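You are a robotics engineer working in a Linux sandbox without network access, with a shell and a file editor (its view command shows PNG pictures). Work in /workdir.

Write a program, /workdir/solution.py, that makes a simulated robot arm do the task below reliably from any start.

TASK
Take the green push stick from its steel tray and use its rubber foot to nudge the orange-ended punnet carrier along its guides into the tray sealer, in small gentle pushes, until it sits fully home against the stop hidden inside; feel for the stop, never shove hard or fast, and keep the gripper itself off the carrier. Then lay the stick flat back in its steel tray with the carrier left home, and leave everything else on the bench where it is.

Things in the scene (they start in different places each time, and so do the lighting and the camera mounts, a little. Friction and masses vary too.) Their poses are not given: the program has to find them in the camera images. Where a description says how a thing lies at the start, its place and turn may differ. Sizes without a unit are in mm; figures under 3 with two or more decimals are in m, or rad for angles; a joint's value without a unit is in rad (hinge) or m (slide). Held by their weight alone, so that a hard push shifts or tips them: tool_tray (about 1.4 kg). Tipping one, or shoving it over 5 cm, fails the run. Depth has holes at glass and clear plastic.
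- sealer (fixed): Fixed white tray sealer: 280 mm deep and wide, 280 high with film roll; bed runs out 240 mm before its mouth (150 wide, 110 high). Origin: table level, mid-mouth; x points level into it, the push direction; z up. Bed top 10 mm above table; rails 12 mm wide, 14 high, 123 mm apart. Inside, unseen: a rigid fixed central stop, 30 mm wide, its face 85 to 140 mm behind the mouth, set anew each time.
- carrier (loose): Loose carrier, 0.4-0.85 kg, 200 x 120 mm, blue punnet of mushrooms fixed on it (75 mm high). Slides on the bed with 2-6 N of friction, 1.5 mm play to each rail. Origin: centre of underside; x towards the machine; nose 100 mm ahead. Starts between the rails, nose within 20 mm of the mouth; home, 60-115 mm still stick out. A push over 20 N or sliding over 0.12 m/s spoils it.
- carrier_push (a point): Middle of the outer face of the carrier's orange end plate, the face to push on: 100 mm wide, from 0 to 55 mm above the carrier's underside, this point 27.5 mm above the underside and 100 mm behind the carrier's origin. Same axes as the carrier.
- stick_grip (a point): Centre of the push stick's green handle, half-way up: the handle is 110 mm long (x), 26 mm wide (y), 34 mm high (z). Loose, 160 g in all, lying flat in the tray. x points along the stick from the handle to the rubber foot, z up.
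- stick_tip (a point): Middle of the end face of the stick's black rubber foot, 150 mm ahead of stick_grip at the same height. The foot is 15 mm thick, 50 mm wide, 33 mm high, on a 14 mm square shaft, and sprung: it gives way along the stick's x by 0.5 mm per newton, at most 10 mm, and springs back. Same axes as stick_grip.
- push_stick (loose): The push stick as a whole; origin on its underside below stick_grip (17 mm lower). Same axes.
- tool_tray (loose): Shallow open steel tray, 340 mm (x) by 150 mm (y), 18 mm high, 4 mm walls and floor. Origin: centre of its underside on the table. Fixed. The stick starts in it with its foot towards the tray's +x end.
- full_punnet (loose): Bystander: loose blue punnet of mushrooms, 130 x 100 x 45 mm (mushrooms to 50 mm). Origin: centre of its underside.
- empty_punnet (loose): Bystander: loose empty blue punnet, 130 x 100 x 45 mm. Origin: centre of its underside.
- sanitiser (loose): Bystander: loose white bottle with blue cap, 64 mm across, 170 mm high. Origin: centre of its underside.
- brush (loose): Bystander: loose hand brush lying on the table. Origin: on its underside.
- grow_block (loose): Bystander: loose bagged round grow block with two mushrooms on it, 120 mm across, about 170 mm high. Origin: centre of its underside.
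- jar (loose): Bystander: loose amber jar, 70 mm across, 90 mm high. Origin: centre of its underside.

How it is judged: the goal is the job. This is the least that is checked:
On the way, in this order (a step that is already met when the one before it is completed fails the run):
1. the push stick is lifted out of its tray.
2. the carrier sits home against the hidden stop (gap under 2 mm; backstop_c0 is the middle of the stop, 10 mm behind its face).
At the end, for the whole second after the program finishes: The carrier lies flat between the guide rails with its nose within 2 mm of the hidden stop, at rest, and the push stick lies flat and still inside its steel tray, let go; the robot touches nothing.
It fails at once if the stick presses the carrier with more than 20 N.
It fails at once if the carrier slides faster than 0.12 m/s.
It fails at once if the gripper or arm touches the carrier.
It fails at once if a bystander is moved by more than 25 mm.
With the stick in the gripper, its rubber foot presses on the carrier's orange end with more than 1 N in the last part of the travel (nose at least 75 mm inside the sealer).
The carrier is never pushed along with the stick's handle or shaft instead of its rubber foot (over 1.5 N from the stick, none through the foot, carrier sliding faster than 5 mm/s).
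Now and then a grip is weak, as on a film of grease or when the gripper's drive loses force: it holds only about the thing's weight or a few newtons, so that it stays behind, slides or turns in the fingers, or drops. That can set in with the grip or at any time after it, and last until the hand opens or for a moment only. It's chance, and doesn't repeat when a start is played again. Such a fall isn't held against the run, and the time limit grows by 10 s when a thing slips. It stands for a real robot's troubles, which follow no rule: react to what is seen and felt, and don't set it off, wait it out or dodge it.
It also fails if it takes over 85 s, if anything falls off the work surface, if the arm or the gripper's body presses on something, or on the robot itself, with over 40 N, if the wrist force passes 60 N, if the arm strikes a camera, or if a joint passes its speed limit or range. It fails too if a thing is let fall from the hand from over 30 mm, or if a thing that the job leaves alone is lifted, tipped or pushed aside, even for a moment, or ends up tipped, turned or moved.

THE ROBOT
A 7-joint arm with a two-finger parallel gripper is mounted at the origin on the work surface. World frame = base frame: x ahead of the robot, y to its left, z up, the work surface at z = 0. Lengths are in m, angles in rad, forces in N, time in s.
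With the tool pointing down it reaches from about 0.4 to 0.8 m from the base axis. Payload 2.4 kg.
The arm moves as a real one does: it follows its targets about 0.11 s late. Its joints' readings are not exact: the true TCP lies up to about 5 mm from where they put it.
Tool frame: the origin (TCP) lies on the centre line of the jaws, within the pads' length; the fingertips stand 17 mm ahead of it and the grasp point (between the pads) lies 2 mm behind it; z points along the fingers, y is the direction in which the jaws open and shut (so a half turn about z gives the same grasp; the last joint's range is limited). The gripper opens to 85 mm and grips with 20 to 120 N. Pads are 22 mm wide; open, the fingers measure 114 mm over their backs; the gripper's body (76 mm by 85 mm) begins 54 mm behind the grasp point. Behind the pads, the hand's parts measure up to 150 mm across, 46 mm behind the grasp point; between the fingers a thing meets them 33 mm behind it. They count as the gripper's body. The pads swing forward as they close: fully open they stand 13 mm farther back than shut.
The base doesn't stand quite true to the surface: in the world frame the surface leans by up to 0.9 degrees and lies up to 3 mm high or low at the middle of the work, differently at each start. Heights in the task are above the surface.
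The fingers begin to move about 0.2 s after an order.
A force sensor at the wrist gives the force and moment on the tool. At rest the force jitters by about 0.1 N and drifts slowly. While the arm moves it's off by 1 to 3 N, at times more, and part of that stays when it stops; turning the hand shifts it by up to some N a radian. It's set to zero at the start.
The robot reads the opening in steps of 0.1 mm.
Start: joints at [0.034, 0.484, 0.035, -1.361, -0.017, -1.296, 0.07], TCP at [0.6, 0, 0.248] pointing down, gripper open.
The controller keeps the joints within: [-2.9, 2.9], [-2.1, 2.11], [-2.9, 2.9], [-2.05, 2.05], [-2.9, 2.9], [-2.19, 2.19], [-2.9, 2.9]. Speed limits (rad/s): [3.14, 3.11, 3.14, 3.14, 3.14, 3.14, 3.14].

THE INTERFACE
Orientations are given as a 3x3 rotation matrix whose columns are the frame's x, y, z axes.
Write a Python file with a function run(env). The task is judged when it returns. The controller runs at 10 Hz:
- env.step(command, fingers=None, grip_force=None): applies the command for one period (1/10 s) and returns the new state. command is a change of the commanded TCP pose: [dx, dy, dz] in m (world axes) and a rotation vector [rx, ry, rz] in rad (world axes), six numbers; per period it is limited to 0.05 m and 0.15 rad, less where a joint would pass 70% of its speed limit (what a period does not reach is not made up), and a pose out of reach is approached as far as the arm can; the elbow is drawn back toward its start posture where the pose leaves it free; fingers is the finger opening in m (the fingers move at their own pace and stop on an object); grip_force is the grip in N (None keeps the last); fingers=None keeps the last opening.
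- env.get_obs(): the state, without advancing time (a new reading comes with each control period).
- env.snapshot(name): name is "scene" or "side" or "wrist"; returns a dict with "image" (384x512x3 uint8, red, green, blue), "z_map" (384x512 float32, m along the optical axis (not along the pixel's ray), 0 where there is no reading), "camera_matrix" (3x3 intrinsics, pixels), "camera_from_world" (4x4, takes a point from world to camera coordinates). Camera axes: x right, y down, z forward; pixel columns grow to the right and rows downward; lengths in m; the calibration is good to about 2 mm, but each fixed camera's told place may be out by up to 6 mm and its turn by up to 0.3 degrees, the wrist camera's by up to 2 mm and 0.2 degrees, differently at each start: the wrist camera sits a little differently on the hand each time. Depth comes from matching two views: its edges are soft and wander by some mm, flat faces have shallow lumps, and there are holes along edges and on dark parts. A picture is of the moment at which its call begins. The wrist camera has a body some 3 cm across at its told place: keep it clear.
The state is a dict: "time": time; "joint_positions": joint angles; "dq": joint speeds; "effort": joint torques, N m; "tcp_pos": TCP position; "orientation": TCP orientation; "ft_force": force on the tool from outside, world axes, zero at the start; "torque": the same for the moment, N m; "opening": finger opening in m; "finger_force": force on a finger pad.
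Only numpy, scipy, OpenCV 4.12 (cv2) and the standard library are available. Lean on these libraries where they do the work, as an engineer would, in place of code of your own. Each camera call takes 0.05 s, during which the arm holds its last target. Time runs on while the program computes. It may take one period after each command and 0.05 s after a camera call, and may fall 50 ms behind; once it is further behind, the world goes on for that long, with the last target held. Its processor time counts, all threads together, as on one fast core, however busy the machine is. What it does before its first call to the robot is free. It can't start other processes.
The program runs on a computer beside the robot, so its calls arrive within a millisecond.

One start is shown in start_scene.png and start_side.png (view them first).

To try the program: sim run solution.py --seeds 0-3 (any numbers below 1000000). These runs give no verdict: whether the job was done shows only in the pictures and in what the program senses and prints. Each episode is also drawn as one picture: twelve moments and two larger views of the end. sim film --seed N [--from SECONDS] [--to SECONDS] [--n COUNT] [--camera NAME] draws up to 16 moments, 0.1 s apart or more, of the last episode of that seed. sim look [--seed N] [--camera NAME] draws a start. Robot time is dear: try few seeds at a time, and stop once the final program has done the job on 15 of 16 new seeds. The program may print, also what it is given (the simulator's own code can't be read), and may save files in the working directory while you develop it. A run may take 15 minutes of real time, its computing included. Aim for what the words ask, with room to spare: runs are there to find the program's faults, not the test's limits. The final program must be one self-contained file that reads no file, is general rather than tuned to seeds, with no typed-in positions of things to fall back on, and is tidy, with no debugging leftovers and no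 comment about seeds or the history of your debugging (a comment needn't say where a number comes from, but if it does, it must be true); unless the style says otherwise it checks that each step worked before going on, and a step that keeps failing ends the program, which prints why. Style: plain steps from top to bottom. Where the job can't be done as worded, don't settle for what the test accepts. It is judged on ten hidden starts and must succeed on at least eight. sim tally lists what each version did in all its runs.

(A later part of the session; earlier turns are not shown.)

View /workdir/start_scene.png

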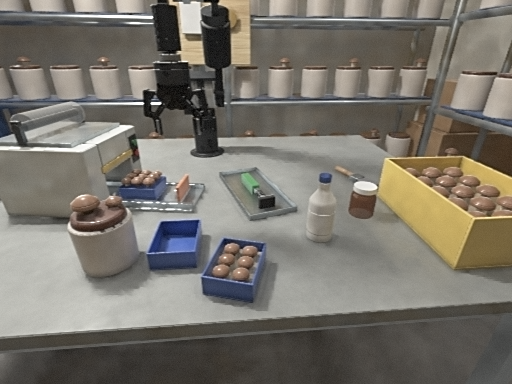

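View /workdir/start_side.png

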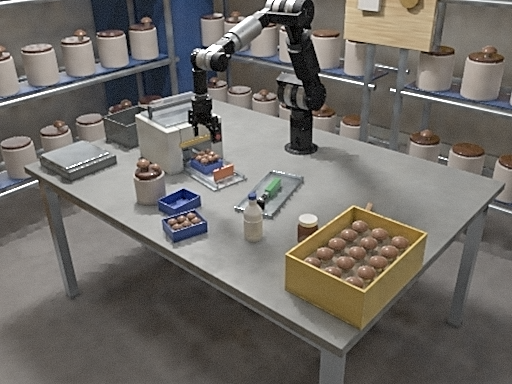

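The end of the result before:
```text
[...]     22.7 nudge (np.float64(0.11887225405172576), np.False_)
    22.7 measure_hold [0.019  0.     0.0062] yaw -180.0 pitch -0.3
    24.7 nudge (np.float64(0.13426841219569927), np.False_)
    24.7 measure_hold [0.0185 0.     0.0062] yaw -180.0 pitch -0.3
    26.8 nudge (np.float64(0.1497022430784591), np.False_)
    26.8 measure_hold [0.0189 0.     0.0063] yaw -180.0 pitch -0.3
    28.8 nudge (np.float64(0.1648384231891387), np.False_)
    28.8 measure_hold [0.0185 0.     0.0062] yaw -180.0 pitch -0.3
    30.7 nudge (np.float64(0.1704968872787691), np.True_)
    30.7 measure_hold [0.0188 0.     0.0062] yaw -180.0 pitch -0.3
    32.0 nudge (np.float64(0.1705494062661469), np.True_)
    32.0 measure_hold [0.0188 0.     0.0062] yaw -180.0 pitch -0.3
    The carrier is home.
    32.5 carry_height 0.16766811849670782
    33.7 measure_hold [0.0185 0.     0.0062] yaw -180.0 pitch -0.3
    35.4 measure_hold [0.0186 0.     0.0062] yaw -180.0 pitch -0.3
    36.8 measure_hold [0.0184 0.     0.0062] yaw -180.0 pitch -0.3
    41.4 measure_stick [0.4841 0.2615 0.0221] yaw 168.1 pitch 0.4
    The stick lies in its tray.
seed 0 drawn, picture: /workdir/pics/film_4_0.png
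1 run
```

View /workdir/pics/film_4_0.png

```bash
cd /workdir; cat > lg.py <<'E'
import pickle,glob,sys,numpy as np
np.set_printoptions(precision=2,suppress=True,linewidth=200,floatmode='fixed')
f=sorted(glob.glob('d/r*.pkl'))[int(sys.argv[1])]
log,shots=pickle.load(open(f,'rb'))
a=list(map(float,sys.argv[2:]))
for c,o in log:
    if any(a[i]<=o['time']<=a[i+1] for i in range(0,len(a),2)): print('%.2f'%o['time'],c[:3]*1000,o['tcp_pos']*1000,o['ft_force'],o['torque']*100,'%.1f %.1f'%(o['opening']*1000,o['finger_force']))
E
python3 lg.py -1 4 7.5 11 16.5 28.5 32.5 36.5 40.5
```

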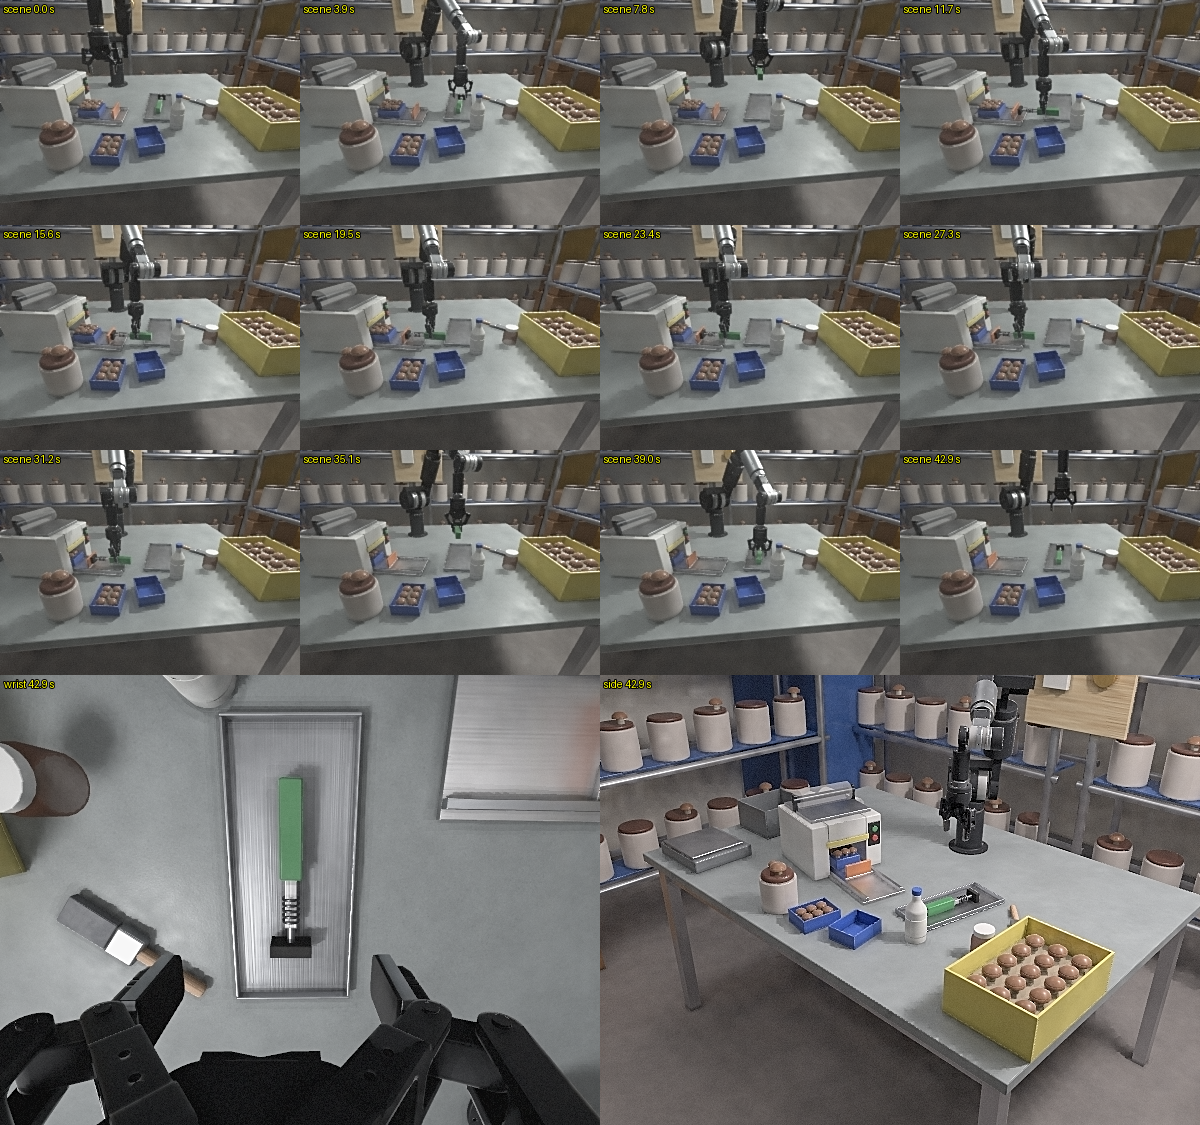

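```text
4.06 [-0.01  0.03 -5.00] [456.70 267.96  74.76] [0.18 0.02 0.72] [ 0.66 -0.41 -0.56] 55.0 0.0
4.16 [-0.01  0.03 -5.00] [456.26 267.77  69.51] [ 0.23 -0.91 -0.26] [-1.32 -1.29 -0.43] 55.0 0.0
4.26 [-0.01  0.03 -5.00] [455.93 267.63  63.97] [ 0.45 -0.60  0.31] [-1.76  0.07 -0.39] 55.0 0.0
4.36 [-0.01  0.03 -5.00] [455.84 267.65  58.81] [-0.09 -0.12 -0.65] [-0.09  0.46  0.39] 55.0 0.0
4.46 [-0.01  0.03 -5.00] [455.84 267.71  53.81] [ 0.63  0.24 -0.29] [-0.55 -0.18  0.09] 55.0 0.0
4.56 [-0.01  0.03 -5.00] [455.83 267.76  48.85] [ 0.43  0.66 -0.50] [-0.22 -0.44  0.23] 55.0 0.0
4.66 [-0.01  0.03 -5.00] [455.82 267.81  43.86] [ 0.29 -0.37 -0.24] [-0.42 -0.20  1.28] 55.0 0.0
4.76 [-0.01  0.03 -5.00] [455.82 267.84  38.88] [ 0.03 -0.43 -0.06] [-1.09 -0.61  1.90] 55.0 0.0
4.86 [-0.00  0.02 -3.33] [455.74 267.83  34.03] [ 0.35 -0.46 -0.37] [-1.33  0.30  0.05] 55.0 0.0
4.96 [-0.00  0.01 -1.67] [455.62 267.78  30.45] [ 0.04  0.05 -0.23] [-0.60  1.82 -0.88] 55.0 0.0
5.06 [0.00 0.00 0.00] [455.64 267.80  28.72] [ 0.20 -0.17 -0.29] [ 0.47 -0.49  0.65] 55.0 0.0
5.16 [0.00 0.00 0.00] [455.63 267.78  28.51] [-0.13 -0.15 -0.06] [-0.70 -0.43  1.35] 55.0 0.0
5.26 [0.00 0.00 0.00] [455.55 267.72  28.56] [ 0.04 -0.21  0.13] [-0.27 -0.27  0.66] 55.0 0.0
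5.36 [0.00 0.00 0.00] [455.46 267.67  28.60] [ 0.02 -0.02  0.13] [-0.43  1.34  0.12] 55.0 0.0
5.46 [0.00 0.00 0.00] [455.32 267.58  28.50] [-0.08 -0.25 -0.00] [-1.20 -0.37  0.09] 41.8 0.0
5.56 [0.00 0.00 0.00] [455.14 267.46  28.30] [0.25 0.15 0.54] [-15.27   1.90  -1.66] 26.8 0.7
5.66 [0.00 0.00 0.00] [455.60 267.73  28.59] [-0.09 -0.09  2.24] [-6.12  9.09  4.98] 24.7 79.4
5.76 [0.00 0.00 0.00] [455.60 267.73  28.59] [-0.43 -0.33  2.20] [-9.97 14.32  3.68] 24.7 79.5
5.91 [0.00 0.00 4.83] [455.59 267.73  28.64] [ 0.41 -0.09 -1.69] [-1.17 -1.28 -0.44] 24.7 79.2
6.01 [0.00 0.00 9.66] [454.73 267.33  31.67] [ 0.14  0.51 -2.21] [-1.76 -1.39  2.04] 24.7 79.1
6.11 [ 0.00  0.00 14.49] [454.91 267.36  41.34] [ 0.23  0.26 -2.10] [-0.50 -0.97  0.97] 24.7 79.1
6.21 [ 0.00  0.00 14.49] [455.61 267.75  56.10] [-0.64 -0.58 -1.38] [-2.96 -2.08 -0.02] 24.7 79.1
6.31 [ 0.00  0.00 14.49] [456.17 268.12  71.66] [-0.85 -0.70 -1.68] [-0.50 -1.78  0.91] 24.7 79.1
6.41 [ 0.00  0.00 14.49] [456.19 268.17  86.39] [-0.17 -0.05 -1.81] [-3.19 -0.86  0.56] 24.7 79.1
6.51 [ 0.00  0.00 14.49] [456.10 268.15 100.86] [-1.47 -0.45 -2.14] [-0.58 -1.08 -0.12] 24.7 79.1
6.61 [ 0.00  0.00 14.49] [456.03 268.18 115.34] [-0.38 -0.17 -1.84] [-2.47 -2.26  0.93] 24.7 79.1
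6.71 [ 0.00  0.00 14.49] [455.94 268.24 129.82] [ 1.21  0.03 -0.88] [-2.07 -2.41 -0.37] 24.7 79.1
6.81 [ 0.00  0.00 14.49] [455.81 268.32 144.29] [ 0.38 -0.72 -1.89] [-1.49 -1.98 -0.05] 24.7 79.1
6.91 [ 0.00  0.00 14.49] [455.68 268.43 158.76] [-0.64  0.50 -1.03] [-3.02 -0.77 -0.13] 24.7 79.1
7.01 [ 0.00  0.00 14.49] [455.54 268.55 173.23] [-0.13 -0.13 -1.29] [ 0.22 -1.89 -0.32] 24.7 79.1
7.11 [ 0.00  0.00 14.49] [455.53 268.50 187.73] [-0.13  0.58 -1.20] [-1.91 -1.51  0.65] 24.7 79.1
7.21 [0.00 0.00 9.66] [455.69 268.54 201.80] [-0.18  0.32 -0.99] [-0.96 -1.13 -0.26] 24.7 79.1
7.31 [0.00 0.00 4.83] [456.05 268.45 212.05] [ 0.30  0.12 -1.01] [-1.87 -2.79 -1.41] 24.7 79.2
7.41 [0.00 0.00 0.00] [456.00 268.23 216.80] [-0.03  0.26 -1.02] [-2.19 -1.11  0.32] 24.7 79.2
11.01 [ 0.00  0.00 -9.57] [570.12 174.01  72.89] [-0.98 -0.67 -1.59] [-1.53  2.89  1.86] 24.7 79.2
11.11 [ 0.00  0.00 -6.38] [569.97 173.96  63.59] [-1.00 -1.16 -2.34] [-1.12  1.93  1.48] 24.7 79.2
11.21 [ 0.00  0.00 -3.19] [569.72 173.88  56.73] [-1.36  0.22 -2.50] [-0.55  2.46  0.81] 24.7 79.2
11.31 [0.00 0.00 0.00] [569.79 173.89  53.43] [-1.23 -0.65 -1.96] [-0.98  2.28  1.48] 24.7 79.2
11.41 [0.00 0.00 0.00] [569.76 173.87  53.03] [-1.06 -0.51 -1.73] [ 0.27  2.52 -0.35] 24.7 79.2
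11.56 [-0.27 -1.17 -0.01] [569.58 173.72  53.08] [-1.25 -0.29 -1.66] [-0.07  2.05  1.29] 24.7 79.2
11.66 [-0.27 -1.17 -0.01] [569.77 173.03  53.11] [-1.04 -0.48 -1.36] [-0.27  2.62  0.92] 24.7 79.2
11.76 [-0.27 -1.17 -0.01] [569.98 171.85  53.11] [-0.82 -0.62 -1.36] [-1.05  1.05 -1.32] 24.7 79.2
11.86 [-0.27 -1.17 -0.01] [569.39 170.57  52.66] [-1.22 -0.59 -1.69] [-2.46  4.16 -0.18] 24.7 79.2
11.96 [-0.27 -1.17 -0.01] [568.91 169.39  52.60] [-0.45 -0.38 -1.89] [-0.77  2.09  1.21] 24.7 79.2
12.06 [-0.27 -1.17 -0.01] [568.70 168.29  52.87] [-0.91 -0.15 -1.99] [-0.21  2.13  0.26] 24.7 79.2
12.16 [-0.27 -1.17 -0.01] [568.46 167.23  53.06] [-0.85 -0.23 -1.91] [-0.37  1.75  1.30] 24.7 79.2
12.26 [-0.27 -1.17 -0.01] [568.15 166.18  53.12] [-1.13  0.17 -1.67] [-1.12  3.74  2.23] 24.7 79.2
12.36 [-0.27 -1.17 -0.01] [567.84 165.16  53.15] [-0.95  0.07 -1.70] [0.11 3.37 1.81] 24.7 79.2
12.46 [-0.27 -1.17 -0.01] [567.52 164.16  53.14] [-1.29 -0.07 -1.56] [-0.04  2.53  1.52] 24.7 79.2
12.56 [-0.27 -1.17 -0.01] [567.22 163.09  53.13] [-0.90  0.15 -1.68] [0.49 3.17 0.39] 24.7 79.2
12.66 [-0.27 -1.17 -0.01] [567.01 161.72  53.13] [-0.82 -0.38 -1.52] [0.04 1.46 0.71] 24.7 79.2
12.76 [-0.27 -1.17 -0.01] [566.81 160.30  53.12] [-1.08  0.02 -1.44] [3.66 2.57 0.44] 24.7 79.2
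12.86 [-0.27 -1.17 -0.01] [566.70 159.45  53.14] [-0.58  1.06 -1.56] [20.02 -3.84  3.92] 24.7 79.2
12.96 [-0.27 -1.17 -0.01] [566.52 158.30  53.19] [-0.28  0.71 -1.36] [21.35 -6.37  6.24] 24.7 79.2
13.06 [-0.27 -1.17 -0.01] [566.17 156.84  53.13] [-0.29  0.88 -1.59] [21.10 -5.32  6.49] 24.7 79.2
13.16 [-0.27 -1.17 -0.01] [565.87 155.47  53.09] [-0.31  0.90 -1.49] [21.34 -5.66  5.81] 24.7 79.2
13.26 [-0.27 -1.17 -0.01] [565.60 154.27  53.07] [-0.66  0.97 -1.79] [21.10 -4.20  5.16] 24.7 79.2
13.36 [-0.27 -1.17 -0.01] [565.31 153.07  53.06] [-0.57  0.86 -1.66] [22.67 -5.75  5.20] 24.7 79.2
13.46 [-0.27 -1.17 -0.01] [565.04 151.85  53.05] [-0.89  1.26 -1.39] [23.31 -2.95  6.35] 24.7 79.2
13.56 [-0.27 -1.17 -0.01] [564.77 150.66  53.03] [-0.75  1.09 -1.71] [22.39 -4.33  6.16] 24.7 79.2
13.66 [-0.27 -1.17 -0.01] [564.50 149.49  53.02] [-0.57  0.67 -1.76] [20.95 -5.99  6.11] 24.7 79.2
13.76 [-0.27 -1.17 -0.01] [564.23 148.32  53.01] [-0.32  0.91 -1.74] [22.34 -7.27  5.12] 24.7 79.2
13.86 [-0.27 -1.17 -0.01] [563.96 147.15  53.00] [-0.78  1.05 -1.48] [23.01 -5.20  6.34] 24.7 79.2
13.96 [-0.27 -1.17 -0.01] [563.69 145.97  52.98] [-1.34  1.01 -1.16] [22.14 -3.29  6.60] 24.7 79.2
14.06 [0.00 0.00 0.00] [563.44 144.87  52.98] [-0.68  1.27 -1.57] [19.85 -4.54  5.48] 24.7 79.2
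14.16 [0.34 1.50 0.01] [563.40 144.44  53.00] [-0.47  1.21 -1.72] [24.51 -7.33  7.87] 24.7 79.2
14.26 [0.34 1.50 0.01] [563.36 144.67  53.07] [-0.82  0.10 -2.10] [10.29 -1.38  5.45] 24.7 79.2
14.36 [0.00 0.00 0.00] [563.96 145.93  53.49] [-1.01 -0.40 -1.64] [-0.40  1.75  1.37] 24.7 79.2
14.46 [0.00 0.00 0.00] [564.22 146.81  53.46] [-0.93 -0.57 -1.71] [-1.42  2.62 -0.06] 24.7 79.2
14.61 [-0.27 -1.17 -0.01] [564.05 147.16  53.13] [-1.12 -0.58 -1.71] [-2.54  2.87  0.93] 24.7 79.2
14.71 [-0.27 -1.17 -0.01] [564.07 146.80  53.16] [-1.04 -0.44 -1.74] [-1.59  1.68  2.77] 24.7 79.2
14.81 [-0.27 -1.17 -0.01] [564.02 146.29  53.16] [-0.72 -0.19 -1.29] [-0.42  1.69  1.25] 24.7 79.2
14.91 [-0.27 -1.17 -0.01] [563.22 145.32  52.58] [-1.25 -0.65 -1.96] [-1.29  2.96  0.59] 24.7 79.2
15.01 [-0.27 -1.17 -0.01] [562.85 144.17  52.30] [-0.87  1.13 -1.30] [20.50 -3.55  2.98] 24.7 79.2
15.11 [-0.27 -1.17 -0.01] [562.72 143.03  52.58] [-0.78  1.18 -1.52] [24.21 -5.55  6.69] 24.7 79.2
15.21 [-0.27 -1.17 -0.01] [562.40 141.39  52.68] [-0.75  0.58 -2.11] [27.98 -4.50  5.34] 24.7 79.2
15.31 [-0.27 -1.17 -0.01] [562.14 139.86  52.74] [-0.77  0.68 -2.48] [26.23 -5.45  5.59] 24.7 79.2
15.41 [-0.27 -1.17 -0.01] [561.93 138.54  52.81] [-0.64  0.55 -2.10] [27.27 -4.50  5.37] 24.7 79.2
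15.51 [-0.27 -1.17 -0.01] [561.70 137.30  52.85] [-0.73  0.70 -2.34] [26.60 -4.14  5.21] 24.7 79.2
15.61 [-0.27 -1.17 -0.01] [561.44 136.10  52.87] [-0.22  0.72 -2.28] [29.69 -5.33  5.26] 24.7 79.2
15.71 [-0.27 -1.17 -0.01] [561.18 134.92  52.87] [ 0.00  1.06 -1.93] [27.70 -6.65  4.16] 24.7 79.2
15.81 [-0.27 -1.17 -0.01] [560.92 133.76  52.87] [-0.55  0.94 -2.26] [27.48 -4.11  5.77] 24.7 79.2
15.91 [-0.27 -1.17 -0.01] [560.64 132.59  52.85] [-0.56  1.33 -2.49] [27.03 -3.99  6.08] 24.7 79.2
16.01 [-0.27 -1.17 -0.01] [560.38 131.42  52.84] [-0.78  1.11 -1.97] [28.01 -4.36  5.50] 24.7 79.2
16.11 [0.00 0.00 0.00] [560.12 130.33  52.84] [-0.68  0.77 -2.09] [23.49 -5.59  4.88] 24.7 79.2
16.21 [0.32 1.39 0.01] [560.06 130.00  52.86] [-0.62  0.78 -2.30] [25.71 -5.08  6.56] 24.7 79.2
16.31 [0.32 1.39 0.01] [560.02 130.19  52.87] [-0.76  0.09 -1.79] [13.39 -4.66  7.85] 24.7 79.2
16.41 [0.00 0.00 0.00] [560.57 131.21  53.34] [-1.27 -0.49 -1.55] [-1.03  3.23  1.33] 24.7 79.2
28.51 [0.32 1.40 0.01] [539.59  40.38  51.97] [-0.51  0.85 -2.27] [26.09 -3.91  4.03] 24.7 79.1
28.61 [0.32 1.40 0.01] [539.58  40.57  51.97] [-0.22  0.29 -2.00] [11.26 -7.92  5.56] 24.7 79.1
28.71 [0.00 0.00 0.00] [539.50  41.49  51.98] [-0.96  0.10 -1.71] [ 1.88  3.13 -0.02] 24.7 79.2
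28.81 [0.00 0.00 0.00] [539.94  42.12  52.22] [-0.98 -0.14 -1.54] [-0.62  2.28 -0.14] 24.7 79.2
28.96 [-0.27 -1.17 -0.01] [540.40  42.50  52.48] [-0.98 -0.24 -1.49] [-0.72  3.16 -0.01] 24.7 79.2
29.06 [-0.27 -1.17 -0.01] [540.31  42.49  52.47] [-1.10 -0.21 -1.47] [0.07 3.08 0.92] 24.7 79.2
29.16 [-0.27 -1.17 -0.01] [540.35  41.96  52.47] [-0.68 -0.67 -1.45] [-1.26  2.57  2.10] 24.7 79.2
29.26 [-0.27 -1.17 -0.01] [540.27  40.79  52.39] [-1.03 -0.43 -1.57] [ 0.15  0.09 -0.16] 24.7 79.2
29.36 [-0.27 -1.17 -0.01] [539.72  39.58  52.00] [-0.10  1.14 -0.57] [ 18.61 -13.38  11.56] 24.7 79.2
29.46 [-0.27 -1.17 -0.01] [539.10  38.38  51.53] [-0.24  1.17 -1.15] [ 13.92 -14.85  11.42] 24.7 79.2
29.56 [-0.27 -1.17 -0.01] [538.63  37.13  51.26] [-0.29  1.31 -1.55] [ 16.45 -13.13  12.28] 24.7 79.2
29.66 [-0.27 -1.17 -0.01] [538.34  35.57  51.41] [ 0.23  0.82 -2.19] [ 21.94 -17.22  13.18] 24.7 79.2
29.76 [-0.27 -1.17 -0.01] [538.11  34.44  51.56] [ 0.17  2.91 -1.96] [ 54.26 -18.31  14.79] 24.7 79.2
29.86 [-0.27 -1.17 -0.01] [537.92  33.73  51.68] [ 0.33  4.29 -2.31] [ 83.46 -19.50  14.28] 24.7 79.2
29.96 [-0.27 -1.17 -0.01] [537.71  32.97  51.73] [ 0.43  5.78 -2.41] [110.68 -20.49  14.03] 24.7 79.2
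30.06 [-0.27 -1.17 -0.01] [537.57  32.28  51.76] [ 0.67  6.62 -2.16] [131.77 -25.53  15.17] 24.7 79.1
30.16 [-0.27 -1.17 -0.01] [537.47  31.62  51.79] [ 1.01  8.05 -2.10] [152.33 -31.02  19.38] 24.7 79.0
30.26 [-0.27 -1.17 -0.01] [537.37  30.96  51.82] [ 1.29  9.51 -2.23] [173.12 -35.93  22.08] 24.7 79.0
30.36 [1.24 5.43 0.05] [537.31  30.67  51.85] [ 1.71  9.53 -2.44] [180.66 -41.13  25.50] 24.7 79.0
30.46 [1.24 5.43 0.05] [537.62  32.98  52.05] [ 1.83  4.38 -2.97] [104.01 -47.14  32.23] 24.7 79.1
30.56 [0.00 0.00 0.00] [538.19  35.84  52.40] [-0.86 -0.05 -1.49] [ 8.36 -2.44  3.39] 24.7 79.2
30.66 [0.00 0.00 0.00] [538.26  36.20  52.23] [-0.99 -0.47 -1.50] [-0.86  2.59  2.33] 24.7 79.2
30.81 [-0.27 -1.17 -0.01] [538.59  36.21  52.05] [-1.04 -0.31 -1.34] [-0.72  2.47  1.86] 24.7 79.2
30.91 [-0.27 -1.17 -0.01] [538.58  36.20  52.02] [-1.12 -0.52 -1.31] [-1.21  3.12  0.15] 24.7 79.2
31.01 [-0.27 -1.17 -0.01] [538.60  35.94  52.03] [-0.99 -0.27 -1.55] [1.02 2.74 1.07] 24.7 79.2
31.11 [-0.27 -1.17 -0.01] [538.65  35.13  52.02] [-1.42  1.05 -1.63] [27.01  7.58 -1.80] 24.7 79.2
31.21 [-0.27 -1.17 -0.01] [538.39  34.15  51.78] [-0.69  3.08 -0.67] [49.05 -0.88  2.34] 24.7 79.3
31.31 [-0.27 -1.17 -0.01] [538.07  33.16  51.52] [-0.10  5.29 -0.07] [73.05 -6.33  2.67] 24.7 79.5
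31.41 [-0.27 -1.17 -0.01] [537.93  32.36  51.64] [0.04 6.51 0.30] [103.23 -13.57   9.63] 24.7 79.5
31.51 [-0.27 -1.17 -0.01] [537.89  31.66  51.72] [0.15 7.87 0.28] [125.89 -19.86  13.88] 24.7 79.4
31.61 [-0.27 -1.17 -0.01] [537.80  30.99  51.76] [0.55 8.99 0.27] [147.08 -22.87  17.12] 24.7 79.4
31.71 [1.20 5.24 0.05] [537.74  30.69  51.78] [0.87 9.55 0.11] [152.70 -30.47  20.23] 24.7 79.4
31.81 [1.20 5.24 0.05] [538.07  32.87  52.00] [ 1.19  4.79 -0.41] [ 83.65 -32.76  25.10] 24.7 79.3
31.91 [0.00 0.00 0.00] [538.60  35.69  52.20] [-0.43  0.16 -1.77] [ 9.54 -3.70  4.39] 24.7 79.2
32.01 [0.00 0.00 0.00] [538.37  36.25  51.91] [-1.08 -0.19 -1.57] [0.38 2.37 1.17] 24.7 79.2
32.16 [0.44 1.95 0.02] [538.68  36.55  51.89] [-1.07 -0.49 -1.31] [-2.42  2.94  0.52] 24.7 79.2
32.26 [0.89 3.90 0.04] [539.25  38.34  51.99] [-0.83 -0.48 -1.96] [-3.26  4.78  0.49] 24.7 79.2
32.36 [0.89 3.90 0.04] [540.20  41.79  52.10] [-1.14 -0.42 -1.84] [0.30 2.45 1.00] 24.7 79.2
32.46 [0.44 1.95 0.02] [541.13  46.07  52.09] [-1.35  0.00 -1.14] [0.12 2.32 1.07] 24.7 79.2
36.56 [ 0.00  0.00 -4.51] [464.11 264.98  58.91] [ 0.44 -0.35 -2.12] [-0.53 -2.24 -1.15] 24.7 79.1
36.66 [0.00 0.00 0.00] [464.01 265.26  54.20] [-0.17  0.10 -2.45] [-0.39  0.41  0.76] 24.7 79.1
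36.76 [0.00 0.00 0.00] [464.31 265.32  53.51] [-0.12  0.03 -1.73] [-1.16 -1.21 -0.87] 24.7 79.1
36.91 [ 0.00  0.00 -1.58] [464.51 265.32  53.32] [ 0.32  0.06 -1.52] [-0.15 -0.88  0.54] 24.7 79.1
37.01 [ 0.00  0.00 -3.17] [464.84 265.47  52.70] [ 0.42  0.01 -1.45] [ 0.13 -2.01 -0.07] 24.7 79.1
37.11 [ 0.00  0.00 -4.75] [465.10 265.70  50.41] [ 0.01 -0.45 -0.94] [-2.11 -2.60 -0.68] 24.7 79.1
37.21 [ 0.00  0.00 -4.75] [464.91 265.57  45.61] [ 0.21 -0.62 -1.42] [-2.08 -0.98  0.67] 24.7 79.1
37.31 [ 0.00  0.00 -3.17] [464.54 265.28  40.36] [ 0.23 -0.44 -1.72] [-2.19 -1.08  0.99] 24.7 79.1
37.41 [ 0.00  0.00 -1.58] [464.37 265.11  36.70] [ 0.39  0.12 -1.65] [ 0.54 -3.21 -0.90] 24.7 79.1
37.51 [0.00 0.00 0.00] [464.43 265.10  35.04] [ 0.16 -0.23 -1.88] [ 0.22 -3.03  0.21] 24.7 79.1
37.61 [ 0.00  0.00 -0.37] [464.53 265.15  34.70] [ 0.11 -0.11 -1.67] [-1.69 -1.86 -0.01] 24.7 79.1
37.71 [ 0.00  0.00 -0.74] [464.58 265.19  34.37] [ 0.04 -0.06 -1.49] [-1.21 -1.62  0.97] 24.7 79.1
37.81 [ 0.00  0.00 -1.11] [464.66 265.29  33.97] [-0.14  0.04 -1.33] [-0.62 -1.91  0.88] 24.7 79.1
37.91 [ 0.00  0.00 -1.11] [464.77 265.36  33.22] [-0.04 -0.24 -1.20] [-1.64 -1.85 -0.75] 24.7 79.1
38.01 [ 0.00  0.00 -1.11] [464.69 265.32  31.97] [-0.06  0.35 -1.40] [-2.04 -1.48  0.44] 24.7 79.1
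38.11 [ 0.00  0.00 -1.11] [464.62 265.26  30.70] [-0.00 -0.10 -1.40] [-0.83 -1.12 -0.47] 24.7 79.1
38.21 [ 0.00  0.00 -1.11] [464.60 265.23  29.52] [ 0.41 -0.33 -1.37] [-2.16 -2.15  0.12] 24.7 79.1
38.31 [ 0.00  0.00 -1.11] [464.61 265.24  28.48] [-1.55  0.07  9.03] [-7.01 49.49 -3.34] 24.7 80.8
38.41 [ 0.37 -0.06  2.68] [464.71 265.27  28.44] [-3.30 -0.57 15.12] [-16.02  82.76  -0.95] 24.7 81.6
38.51 [0.00 0.00 0.00] [464.83 265.27  28.59] [-0.26  0.09 -0.37] [ 2.65 21.45 -1.15] 24.7 79.4
38.61 [0.00 0.00 0.00] [464.86 265.23  28.75] [-0.09  0.34 -1.01] [ 3.03 10.85 -1.83] 24.7 79.3
38.71 [0.00 0.00 0.00] [464.95 265.12  29.04] [ 0.34  0.22 -1.67] [ 0.08 -2.83 -0.84] 24.7 79.2
38.81 [0.00 0.00 0.00] [464.99 265.05  29.34] [ 0.22  0.08 -1.72] [-0.39 -2.96  0.77] 24.7 79.2
38.91 [0.00 0.00 0.00] [465.16 265.13  29.73] [ 0.34 -0.04  0.07] [-1.27 -2.45  0.71] 38.0 0.0
39.01 [0.00 0.00 0.00] [465.18 265.19  29.92] [0.30 0.22 0.02] [ 0.31  0.20 -0.44] 52.8 0.0
39.11 [0.00 0.00 0.00] [465.08 265.19  29.92] [ 0.13  0.51 -0.14] [-1.45 -1.55  0.28] 55.0 0.0
39.21 [0.00 0.00 0.00] [465.01 265.17  29.89] [ 0.07  0.43 -0.06] [ 1.17 -0.01 -0.14] 55.0 0.0
39.31 [-0.01 -0.03  4.44] [464.81 265.07  30.27] [ 0.10  0.36 -0.58] [ 0.99 -0.75  0.69] 55.0 0.0
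39.41 [-0.01 -0.06  8.89] [464.00 264.51  33.79] [ 0.11 -0.29 -0.33] [-1.36 -0.17  0.08] 55.0 0.0
39.51 [-0.02 -0.09 13.33] [463.28 264.10  42.06] [-0.80  0.09 -1.03] [ 0.51  1.14 -1.61] 55.0 0.0
39.61 [-0.01 -0.06  8.89] [464.27 264.88  54.87] [0.49 0.91 0.47] [ 0.70 -1.94  0.82] 55.0 0.0
39.71 [-0.01 -0.03  4.44] [465.28 265.56  65.26] [ 1.11 -0.26  0.16] [-0.48 -1.25  1.39] 55.0 0.0
39.81 [0.00 0.00 0.00] [465.29 265.46  69.98] [-0.52 -0.31  0.25] [0.19 0.54 1.38] 55.0 0.0
39.91 [0.00 0.00 7.90] [464.59 264.80  70.87] [ 0.43  0.01 -0.25] [ 0.39  0.94 -0.30] 55.0 0.0
40.01 [ 0.00  0.00 15.79] [463.74 264.16  76.88] [-0.09  0.03 -1.39] [ 0.08 -0.11  0.45] 68.0 0.0
40.11 [ 0.00  0.00 23.69] [464.00 264.39  92.21] [-0.41 -0.74 -0.86] [-0.90 -0.93  1.09] 81.4 0.0
40.21 [ 0.00  0.00 23.69] [464.54 264.74 114.82] [0.77 0.02 0.34] [-0.35  0.68 -1.07] 85.0 0.0
40.31 [ 0.00  0.00 23.69] [465.08 264.89 139.26] [ 0.26  1.37 -0.77] [1.26 0.92 0.27] 85.0 0.0
40.41 [ 0.00  0.00 23.69] [465.17 264.78 163.23] [-0.46  0.46 -0.01] [-0.16  0.69 -0.42] 85.0 0.0
```

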